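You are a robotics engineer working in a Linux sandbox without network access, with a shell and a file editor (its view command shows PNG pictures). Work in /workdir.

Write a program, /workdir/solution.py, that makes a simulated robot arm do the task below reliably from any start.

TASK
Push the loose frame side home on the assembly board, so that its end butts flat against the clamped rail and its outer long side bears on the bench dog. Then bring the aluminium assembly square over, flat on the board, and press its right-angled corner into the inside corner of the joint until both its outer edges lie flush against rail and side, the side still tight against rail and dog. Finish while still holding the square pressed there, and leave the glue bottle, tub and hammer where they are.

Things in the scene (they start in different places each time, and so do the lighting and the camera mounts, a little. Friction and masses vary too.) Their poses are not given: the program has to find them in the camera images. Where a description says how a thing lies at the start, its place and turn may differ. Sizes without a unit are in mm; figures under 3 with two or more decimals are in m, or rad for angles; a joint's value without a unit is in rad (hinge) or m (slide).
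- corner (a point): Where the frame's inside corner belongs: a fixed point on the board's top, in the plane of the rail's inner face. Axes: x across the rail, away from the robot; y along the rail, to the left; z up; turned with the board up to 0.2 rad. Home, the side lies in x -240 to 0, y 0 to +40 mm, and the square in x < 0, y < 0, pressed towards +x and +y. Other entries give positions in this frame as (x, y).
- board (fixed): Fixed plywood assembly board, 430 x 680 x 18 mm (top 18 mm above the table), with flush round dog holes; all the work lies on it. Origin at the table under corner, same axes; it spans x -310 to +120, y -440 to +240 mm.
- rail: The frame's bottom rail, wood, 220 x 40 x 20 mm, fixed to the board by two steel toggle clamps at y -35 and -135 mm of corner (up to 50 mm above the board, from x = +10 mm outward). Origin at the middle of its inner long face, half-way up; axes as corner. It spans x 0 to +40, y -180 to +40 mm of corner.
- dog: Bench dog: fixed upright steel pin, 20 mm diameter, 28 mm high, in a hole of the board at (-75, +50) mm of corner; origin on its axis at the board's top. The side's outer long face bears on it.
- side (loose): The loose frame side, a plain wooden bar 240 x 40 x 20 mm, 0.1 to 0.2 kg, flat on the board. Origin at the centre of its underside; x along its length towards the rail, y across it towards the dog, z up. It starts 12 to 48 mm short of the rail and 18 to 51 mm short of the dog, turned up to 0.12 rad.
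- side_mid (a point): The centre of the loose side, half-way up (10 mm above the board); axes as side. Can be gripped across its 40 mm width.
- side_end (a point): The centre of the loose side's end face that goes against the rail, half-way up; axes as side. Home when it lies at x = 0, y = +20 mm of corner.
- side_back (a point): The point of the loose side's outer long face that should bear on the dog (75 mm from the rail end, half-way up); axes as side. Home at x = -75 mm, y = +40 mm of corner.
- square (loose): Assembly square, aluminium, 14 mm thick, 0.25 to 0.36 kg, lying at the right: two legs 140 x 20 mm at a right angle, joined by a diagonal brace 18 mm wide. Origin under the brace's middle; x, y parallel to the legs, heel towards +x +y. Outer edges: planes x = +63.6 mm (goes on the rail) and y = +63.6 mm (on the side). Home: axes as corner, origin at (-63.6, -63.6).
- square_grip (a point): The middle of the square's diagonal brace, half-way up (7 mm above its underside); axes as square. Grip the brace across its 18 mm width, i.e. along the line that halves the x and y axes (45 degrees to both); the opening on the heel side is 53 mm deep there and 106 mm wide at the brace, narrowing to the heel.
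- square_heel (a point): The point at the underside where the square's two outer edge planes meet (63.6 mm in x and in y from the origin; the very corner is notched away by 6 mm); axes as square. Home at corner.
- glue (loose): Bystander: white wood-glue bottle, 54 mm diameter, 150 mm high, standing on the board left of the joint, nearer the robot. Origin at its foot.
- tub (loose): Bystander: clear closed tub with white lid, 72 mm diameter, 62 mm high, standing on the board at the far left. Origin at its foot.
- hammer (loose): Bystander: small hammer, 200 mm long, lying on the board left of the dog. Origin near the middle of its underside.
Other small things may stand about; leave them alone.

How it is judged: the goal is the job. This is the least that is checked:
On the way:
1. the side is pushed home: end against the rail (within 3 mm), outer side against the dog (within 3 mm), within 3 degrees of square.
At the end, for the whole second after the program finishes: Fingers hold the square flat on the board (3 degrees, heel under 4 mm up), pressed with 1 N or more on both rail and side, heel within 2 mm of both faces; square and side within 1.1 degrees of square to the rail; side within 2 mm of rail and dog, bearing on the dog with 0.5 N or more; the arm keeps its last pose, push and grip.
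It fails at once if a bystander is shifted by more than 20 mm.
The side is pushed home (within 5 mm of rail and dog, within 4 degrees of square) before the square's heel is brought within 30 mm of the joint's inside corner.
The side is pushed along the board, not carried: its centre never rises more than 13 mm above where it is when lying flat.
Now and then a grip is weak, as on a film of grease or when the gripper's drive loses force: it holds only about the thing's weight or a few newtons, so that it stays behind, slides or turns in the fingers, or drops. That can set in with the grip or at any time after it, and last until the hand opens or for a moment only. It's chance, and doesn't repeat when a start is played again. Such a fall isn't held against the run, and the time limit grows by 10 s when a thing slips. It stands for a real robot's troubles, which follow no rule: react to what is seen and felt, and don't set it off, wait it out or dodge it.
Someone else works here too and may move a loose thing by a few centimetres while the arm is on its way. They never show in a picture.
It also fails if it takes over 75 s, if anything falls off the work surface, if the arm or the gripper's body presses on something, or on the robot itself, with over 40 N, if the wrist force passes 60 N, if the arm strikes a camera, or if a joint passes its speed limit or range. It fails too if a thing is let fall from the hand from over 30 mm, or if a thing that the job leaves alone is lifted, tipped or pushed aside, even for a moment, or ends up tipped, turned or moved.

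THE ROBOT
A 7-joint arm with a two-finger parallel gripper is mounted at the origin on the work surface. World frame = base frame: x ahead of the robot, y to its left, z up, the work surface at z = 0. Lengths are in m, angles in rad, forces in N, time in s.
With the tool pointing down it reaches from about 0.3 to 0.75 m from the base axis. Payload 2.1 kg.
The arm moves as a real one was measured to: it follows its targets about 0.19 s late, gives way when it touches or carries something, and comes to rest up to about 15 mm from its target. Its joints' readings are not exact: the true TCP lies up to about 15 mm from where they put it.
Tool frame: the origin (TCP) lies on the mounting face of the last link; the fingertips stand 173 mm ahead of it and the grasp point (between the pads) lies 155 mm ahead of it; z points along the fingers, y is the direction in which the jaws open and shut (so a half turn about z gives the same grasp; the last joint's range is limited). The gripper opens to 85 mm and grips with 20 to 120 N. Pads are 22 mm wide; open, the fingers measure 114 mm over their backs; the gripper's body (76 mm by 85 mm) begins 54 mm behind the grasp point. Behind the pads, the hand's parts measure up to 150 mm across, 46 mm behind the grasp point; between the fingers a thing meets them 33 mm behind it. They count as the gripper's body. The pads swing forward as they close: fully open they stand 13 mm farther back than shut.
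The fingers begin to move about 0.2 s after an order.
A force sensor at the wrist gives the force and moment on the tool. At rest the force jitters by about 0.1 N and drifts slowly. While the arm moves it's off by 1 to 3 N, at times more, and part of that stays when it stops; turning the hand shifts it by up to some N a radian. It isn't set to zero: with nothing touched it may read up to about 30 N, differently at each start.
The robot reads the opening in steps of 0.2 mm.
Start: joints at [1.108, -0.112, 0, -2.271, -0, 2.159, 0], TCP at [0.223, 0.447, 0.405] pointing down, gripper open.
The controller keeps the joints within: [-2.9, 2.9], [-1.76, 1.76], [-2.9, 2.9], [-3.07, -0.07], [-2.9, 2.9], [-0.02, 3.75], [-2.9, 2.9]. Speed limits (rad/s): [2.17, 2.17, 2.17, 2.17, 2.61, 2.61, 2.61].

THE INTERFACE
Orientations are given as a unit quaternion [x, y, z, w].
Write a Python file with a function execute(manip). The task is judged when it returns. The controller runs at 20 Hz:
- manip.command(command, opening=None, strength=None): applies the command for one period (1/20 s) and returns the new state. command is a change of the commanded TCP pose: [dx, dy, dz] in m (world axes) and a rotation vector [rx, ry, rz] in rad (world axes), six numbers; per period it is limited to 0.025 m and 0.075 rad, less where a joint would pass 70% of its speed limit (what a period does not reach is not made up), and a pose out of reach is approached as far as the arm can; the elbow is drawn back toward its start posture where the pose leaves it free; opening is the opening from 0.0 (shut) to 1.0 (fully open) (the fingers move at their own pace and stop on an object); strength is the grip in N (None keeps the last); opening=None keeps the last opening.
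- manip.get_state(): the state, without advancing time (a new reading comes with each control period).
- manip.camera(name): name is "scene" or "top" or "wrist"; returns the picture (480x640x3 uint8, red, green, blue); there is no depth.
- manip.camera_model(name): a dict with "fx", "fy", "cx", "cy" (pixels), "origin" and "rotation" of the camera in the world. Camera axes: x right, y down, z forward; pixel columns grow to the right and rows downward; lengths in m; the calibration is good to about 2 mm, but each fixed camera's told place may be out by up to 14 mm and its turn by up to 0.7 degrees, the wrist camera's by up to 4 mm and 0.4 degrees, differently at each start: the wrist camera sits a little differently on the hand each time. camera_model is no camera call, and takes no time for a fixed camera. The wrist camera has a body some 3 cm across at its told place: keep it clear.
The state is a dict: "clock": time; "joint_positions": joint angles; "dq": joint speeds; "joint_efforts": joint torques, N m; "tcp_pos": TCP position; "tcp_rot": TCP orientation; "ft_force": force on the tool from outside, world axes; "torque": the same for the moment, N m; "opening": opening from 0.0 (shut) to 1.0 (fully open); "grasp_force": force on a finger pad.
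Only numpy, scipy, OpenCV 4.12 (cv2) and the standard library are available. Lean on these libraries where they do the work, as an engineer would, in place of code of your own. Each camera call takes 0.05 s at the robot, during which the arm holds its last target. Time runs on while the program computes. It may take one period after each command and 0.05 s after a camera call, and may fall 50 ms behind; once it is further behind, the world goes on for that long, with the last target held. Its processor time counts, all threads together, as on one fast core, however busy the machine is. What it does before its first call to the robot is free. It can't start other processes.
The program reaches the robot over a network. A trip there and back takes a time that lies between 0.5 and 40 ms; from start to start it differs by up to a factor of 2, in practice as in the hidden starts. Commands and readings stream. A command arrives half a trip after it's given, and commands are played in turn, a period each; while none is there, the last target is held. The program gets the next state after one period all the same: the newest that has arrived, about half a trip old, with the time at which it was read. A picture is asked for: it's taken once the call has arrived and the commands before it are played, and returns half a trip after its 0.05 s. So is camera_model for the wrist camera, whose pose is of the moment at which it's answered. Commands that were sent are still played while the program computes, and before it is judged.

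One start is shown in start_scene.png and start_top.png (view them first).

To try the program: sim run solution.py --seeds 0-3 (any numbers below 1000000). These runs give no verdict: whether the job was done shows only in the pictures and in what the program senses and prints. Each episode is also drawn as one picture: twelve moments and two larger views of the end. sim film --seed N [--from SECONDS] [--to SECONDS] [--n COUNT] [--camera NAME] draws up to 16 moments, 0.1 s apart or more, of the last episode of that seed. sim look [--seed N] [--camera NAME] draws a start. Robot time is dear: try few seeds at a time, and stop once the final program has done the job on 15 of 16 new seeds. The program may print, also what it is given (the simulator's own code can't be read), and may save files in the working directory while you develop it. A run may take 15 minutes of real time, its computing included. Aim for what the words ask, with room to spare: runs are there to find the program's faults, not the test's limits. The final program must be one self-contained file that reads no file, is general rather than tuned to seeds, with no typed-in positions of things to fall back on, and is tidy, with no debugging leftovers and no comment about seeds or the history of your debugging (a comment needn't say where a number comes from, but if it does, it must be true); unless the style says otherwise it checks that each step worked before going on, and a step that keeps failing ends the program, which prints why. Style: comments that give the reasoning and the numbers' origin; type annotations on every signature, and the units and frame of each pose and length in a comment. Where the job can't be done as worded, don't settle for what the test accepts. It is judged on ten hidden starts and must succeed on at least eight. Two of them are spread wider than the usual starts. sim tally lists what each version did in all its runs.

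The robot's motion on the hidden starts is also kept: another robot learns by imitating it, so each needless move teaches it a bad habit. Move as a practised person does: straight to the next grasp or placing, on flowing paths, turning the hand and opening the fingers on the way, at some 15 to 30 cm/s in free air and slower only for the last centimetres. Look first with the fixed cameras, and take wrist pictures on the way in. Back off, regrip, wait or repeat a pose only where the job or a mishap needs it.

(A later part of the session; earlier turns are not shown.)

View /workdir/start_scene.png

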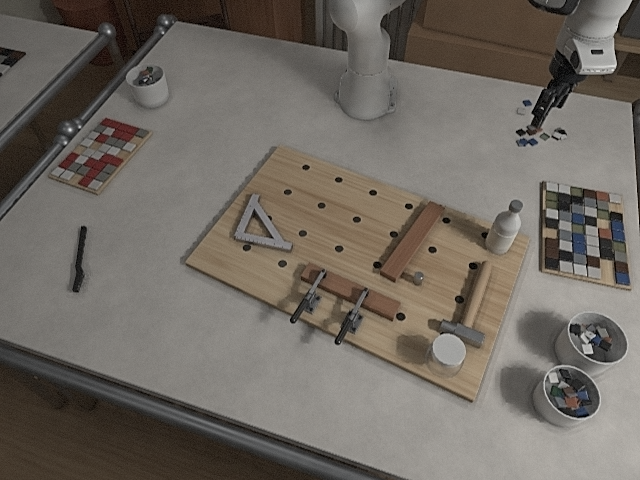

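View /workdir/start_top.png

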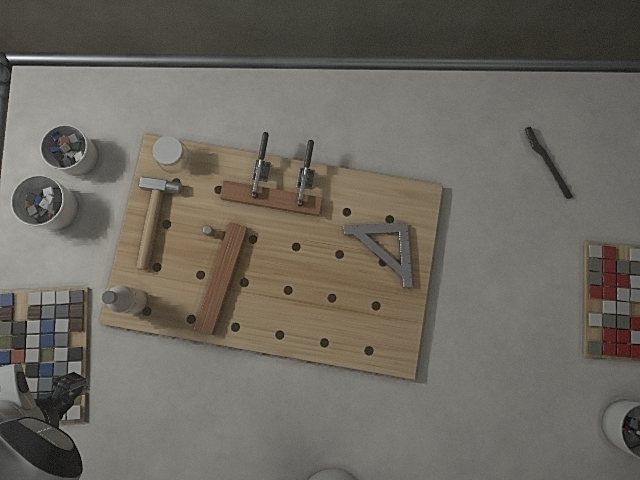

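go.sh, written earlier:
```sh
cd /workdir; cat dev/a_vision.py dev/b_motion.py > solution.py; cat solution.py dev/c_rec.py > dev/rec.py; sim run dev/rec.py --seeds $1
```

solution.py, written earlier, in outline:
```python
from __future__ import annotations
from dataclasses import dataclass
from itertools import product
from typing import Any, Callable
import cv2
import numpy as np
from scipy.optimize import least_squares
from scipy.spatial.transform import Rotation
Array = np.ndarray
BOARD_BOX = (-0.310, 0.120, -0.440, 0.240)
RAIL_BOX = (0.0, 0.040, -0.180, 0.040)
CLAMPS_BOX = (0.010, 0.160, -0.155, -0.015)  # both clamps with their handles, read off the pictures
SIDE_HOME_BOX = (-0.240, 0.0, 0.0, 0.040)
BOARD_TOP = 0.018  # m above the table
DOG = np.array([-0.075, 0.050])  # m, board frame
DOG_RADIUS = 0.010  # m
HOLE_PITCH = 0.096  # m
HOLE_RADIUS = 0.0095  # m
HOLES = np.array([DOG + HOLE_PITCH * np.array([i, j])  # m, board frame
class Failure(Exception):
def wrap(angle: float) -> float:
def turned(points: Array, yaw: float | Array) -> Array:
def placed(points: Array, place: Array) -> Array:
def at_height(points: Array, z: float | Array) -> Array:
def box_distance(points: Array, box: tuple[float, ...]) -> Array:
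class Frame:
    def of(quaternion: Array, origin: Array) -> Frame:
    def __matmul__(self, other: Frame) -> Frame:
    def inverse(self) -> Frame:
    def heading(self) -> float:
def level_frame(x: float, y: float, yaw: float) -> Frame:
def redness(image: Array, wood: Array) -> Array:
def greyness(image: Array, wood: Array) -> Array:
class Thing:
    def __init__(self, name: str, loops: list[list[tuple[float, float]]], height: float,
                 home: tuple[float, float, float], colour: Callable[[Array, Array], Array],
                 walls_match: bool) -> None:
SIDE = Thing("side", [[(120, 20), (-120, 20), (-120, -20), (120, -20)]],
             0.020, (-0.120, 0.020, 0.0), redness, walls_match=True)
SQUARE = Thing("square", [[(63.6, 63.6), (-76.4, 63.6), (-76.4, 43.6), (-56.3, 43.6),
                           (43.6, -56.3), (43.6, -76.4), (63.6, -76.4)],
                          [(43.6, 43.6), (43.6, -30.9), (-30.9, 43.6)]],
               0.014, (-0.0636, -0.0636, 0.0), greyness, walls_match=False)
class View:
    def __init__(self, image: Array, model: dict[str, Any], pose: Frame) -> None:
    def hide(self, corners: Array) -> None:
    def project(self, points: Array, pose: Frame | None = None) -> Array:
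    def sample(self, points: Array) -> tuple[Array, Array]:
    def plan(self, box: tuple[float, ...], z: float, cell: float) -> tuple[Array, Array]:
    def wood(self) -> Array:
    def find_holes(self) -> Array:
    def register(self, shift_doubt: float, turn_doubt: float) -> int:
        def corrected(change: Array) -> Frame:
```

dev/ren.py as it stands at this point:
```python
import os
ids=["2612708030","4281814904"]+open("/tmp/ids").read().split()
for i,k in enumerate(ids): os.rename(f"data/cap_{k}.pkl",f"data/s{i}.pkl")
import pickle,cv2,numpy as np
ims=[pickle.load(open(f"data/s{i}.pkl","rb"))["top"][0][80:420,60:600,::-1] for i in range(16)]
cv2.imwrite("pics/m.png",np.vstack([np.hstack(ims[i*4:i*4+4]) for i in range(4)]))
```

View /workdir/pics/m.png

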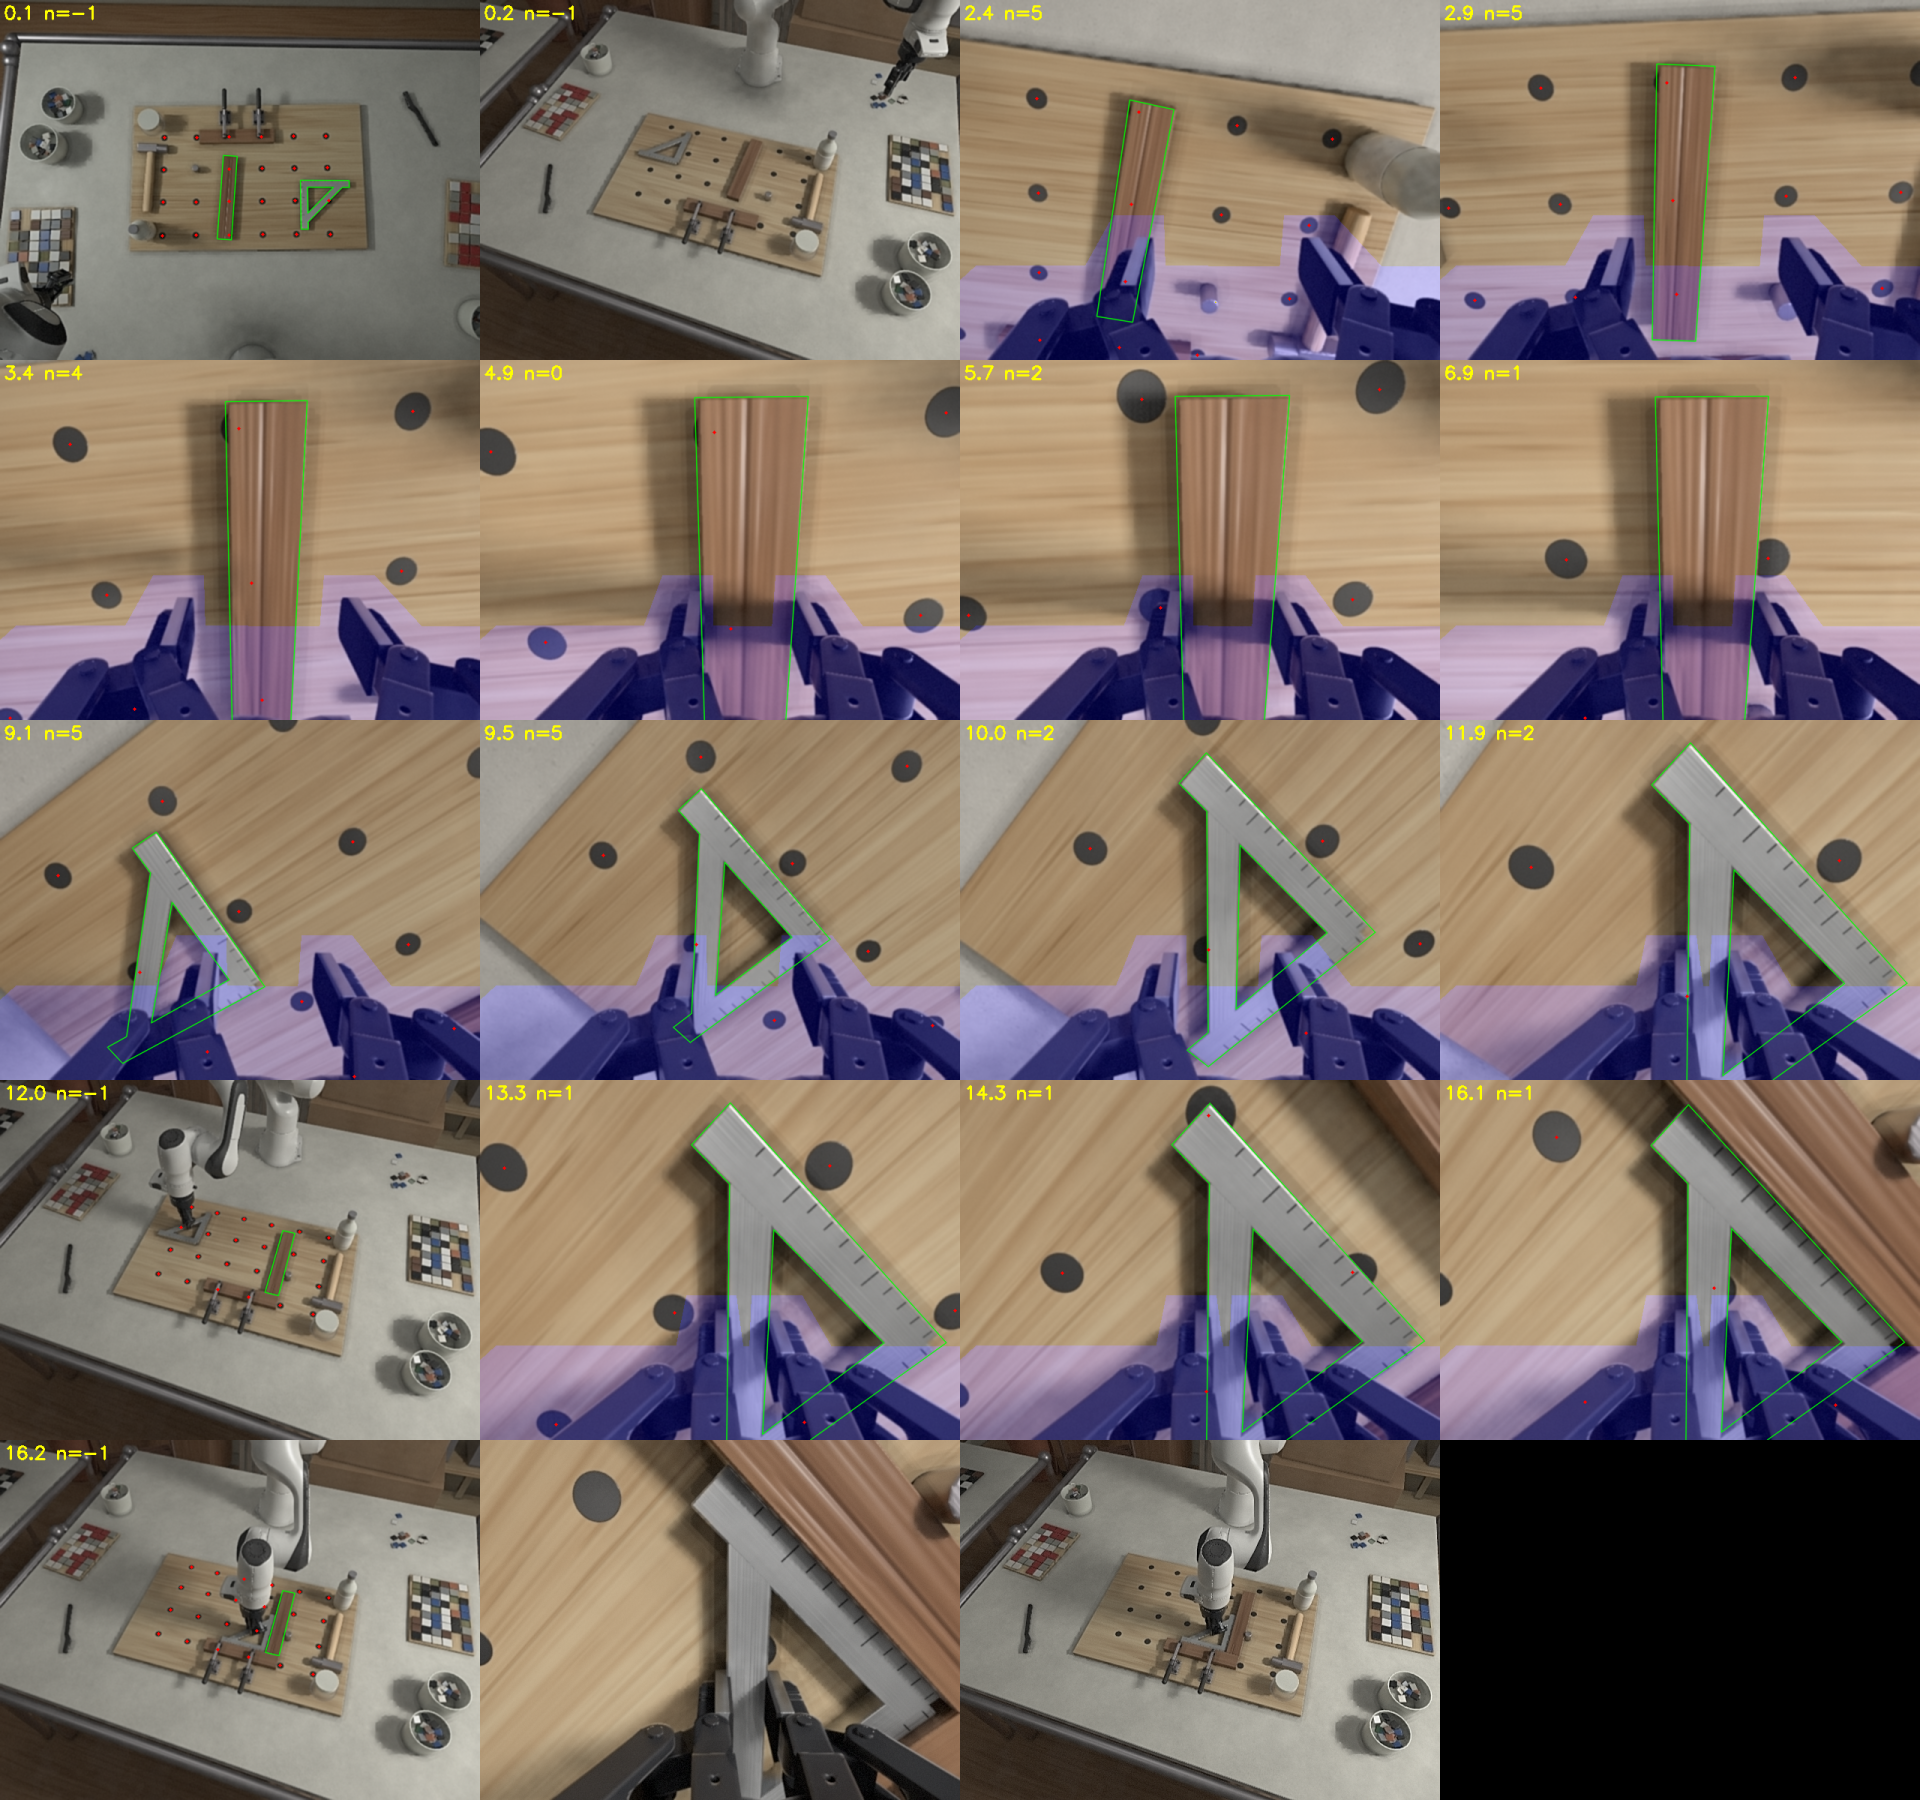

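```bash
cd /workdir; sed -i 's/^STOP=.*/STOP=60/' dev/c_rec.py; cat > dev/summ.py <<'E'
import sys,pickle,re; sys.path.insert(0,".")
from solution import *
np.set_printoptions(precision=1,suppress=True,linewidth=220)
txt=open("/tmp/o").read(); U=np.array([1e3,1e3,57.3]); out=[]
for blk in re.split(r"\n(?=seed \d+: )",txt):
    m=re.search(r"REC (\d+)",blk)
    if not m: continue
    sd=re.search(r"seed (\d+)",blk)[1]
    L,P,tail,end=pickle.load(open(f"data/r{m[1]}.pkl","rb"))
    pickle.dump((L,P,tail,end),open(f"data/rs{sd}.pkl","wb"))
    fs=lambda n,w:[r for p in P if (p["n"]>=0)==w for a,b,r in p["fits"] if a==n and r is not None]
    e=np.array([l["err"] for l in L]); z=np.array([l["load"][2] for l in L if not np.isnan(l["push"][2])])
    print(sd,"sq0",fs("square",False)[0]*U,"sq",(fs("square",True)[-1]-SQUARE.home)*U,"side",(fs("side",True)[-1]-SIDE.home)*U,(fs("side",False)[-1]-SIDE.home)*U,"tilt",e[-1,3:5]*57.3,"M %.2f"%L[-1]["load"][3],"Fz",np.percentile(z,[2,50,98]),"q7 %.2f"%max(abs(l["q"][6]) for l in L),"nofit",sum(r is None for p in P for a,b,r in p["fits"]),"dz",L[-1]["zero"][:3]-L[40]["zero"][:3])
    im=end["wrist"].copy(); cv2.putText(im,sd,(5,35),0,1.2,(255,255,0),2); out.append(cv2.resize(im,(480,360),interpolation=cv2.INTER_AREA))
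while len(out)%4: out.append(out[0]*0)
cv2.imwrite("pics/m.png",np.vstack([np.hstack(out[i:i+4]) for i in range(0,len(out),4)])[...,::-1])
E
bash dev/go.sh 4-7 | tee /tmp/o; python3 dev/summ.py
```

View /workdir/pics/m.png

```text
seed 4: ran (20.23 s, 0.07 s of it while the program computed)
  peaks (forces smoothed over 0.04 s; joint_speed as a share of its limit): {'wrist_N': 17.45, 'joint_speed': 0.44}
  printed:
    Done: the square is held with 6.2 N towards the rail, 7.6 N towards the side, 6.6 N down.
    reach(si)@0.3 close(si)@4.5 slide(si)@5.1 press_home(si)@6.1 release(si)@7.2 reach(sq)@7.6 close(sq)@11.1 slide(sq)@11.7 press_home(sq)@15.3
    REC 42087 F after 1s [ 0.1  0.1 -0.8] gf 59.55837928690016
seed 5: ran (21.42 s, 0.06 s of it while the program computed)
  peaks (forces smoothed over 0.04 s; joint_speed as a share of its limit): {'wrist_N': 16.68, 'joint_speed': 0.44}
  printed:
    Done: the square is held with 6.7 N towards the rail, 7.7 N towards the side, 6.1 N down.
    reach(si)@0.3 close(si)@5.2 slide(si)@5.8 press_home(si)@7.0 release(si)@8.2 reach(sq)@8.6 close(sq)@12.3 slide(sq)@13.0 press_home(sq)@16.7
    REC 37016 F after 1s [ 0.3 -0.1 -0.1] gf 85.855452221017
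seed 6: ran (20.72 s, 0.06 s of it while the program computed)
  peaks (forces smoothed over 0.04 s; joint_speed as a share of its limit): {'wrist_N': 15.8, 'joint_speed': 0.67}
  printed:
    Done: the square is held with 5.6 N towards the rail, 7.7 N towards the side, 4.6 N down.
    reach(si)@0.3 close(si)@5.3 slide(si)@5.9 press_home(si)@6.9 release(si)@8.1 reach(sq)@8.4 close(sq)@12.3 slide(sq)@13.0 press_home(sq)@16.1
    REC 65314 F after 1s [ 0.1  0.  -0.1] gf 81.44481585106405
seed 7: ran (34.55 s, 0.06 s of it while the program computed)
  peaks (forces smoothed over 0.04 s; joint_speed as a share of its limit): {'wrist_N': 13.59, 'joint_speed': 0.34}
  printed:
    Done: the square is held with 7.7 N towards the rail, 7.3 N towards the side, 5.5 N down.
    reach(si)@0.3 close(si)@4.9 slide(si)@5.5 press_home(si)@7.1 release(si)@8.2 reach(sq)@8.6 close(sq)@12.3 slide(sq)@13.0 press_home(sq)@15.0 slide(sq)@17.0 release(sq)@18.9 reach(si)@19.2 close(si)@22.7 press_home(si)@23.3 release(si)@24.6 reach(sq)@24.9 close(sq)@28.1 slide(sq)@28.8 press_home(sq)@30.0
    REC 87656 F after 1s [-0.4 -0.4  0. ] gf 81.7349123954773
seed 4 drawn, picture: /workdir/pics/film_24_4.png
seed 5 drawn, picture: /workdir/pics/film_24_5.png
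seed 6 drawn, picture: /workdir/pics/film_24_6.png
seed 7 drawn, picture: /workdir/pics/film_24_7.png
4 run
4 sq0 [ -54.3 -236.1 -156.6] sq [0.7 1.4 0.2] side [ 0.1  0.  -0.6] [-0.1 -2.2  1.8] tilt [ 0.5 -1. ] M -0.11 Fz [-9.2 -4.2  0.8] q7 2.00 nofit 0 dz [1.  1.4 1.1]
5 sq0 [  -9.6 -284.8 -159.8] sq [1.6 1.9 0.2] side [ 0.6 -0.7 -0.2] [ 2.9 -0.1  1.9] tilt [ 0.4 -0.8] M -0.15 Fz [-8.6 -4.   0.3] q7 2.29 nofit 0 dz [1.3 1.6 0.6]
6 sq0 [-200.9 -217.9  137.6] sq [0.9 0.3 0. ] side [ 0.   0.1 -0.2] [0.8 0.5 1.7] tilt [ 0.4 -0.9] M -0.11 Fz [-8.8 -3.9  0.5] q7 2.04 nofit 0 dz [ 0.6  2.1 -0.8]
7 sq0 [ -45.3 -281.9   38.2] sq [0.7 1.1 0.1] side [ 0.2 -0.3 -0.3] [1.  1.2 1.9] tilt [ 0.3 -0.7] M -0.09 Fz [-7.2 -3.9 -0.2] q7 0.91 nofit 1 dz [ 0.6  1.3 -0.6]
```

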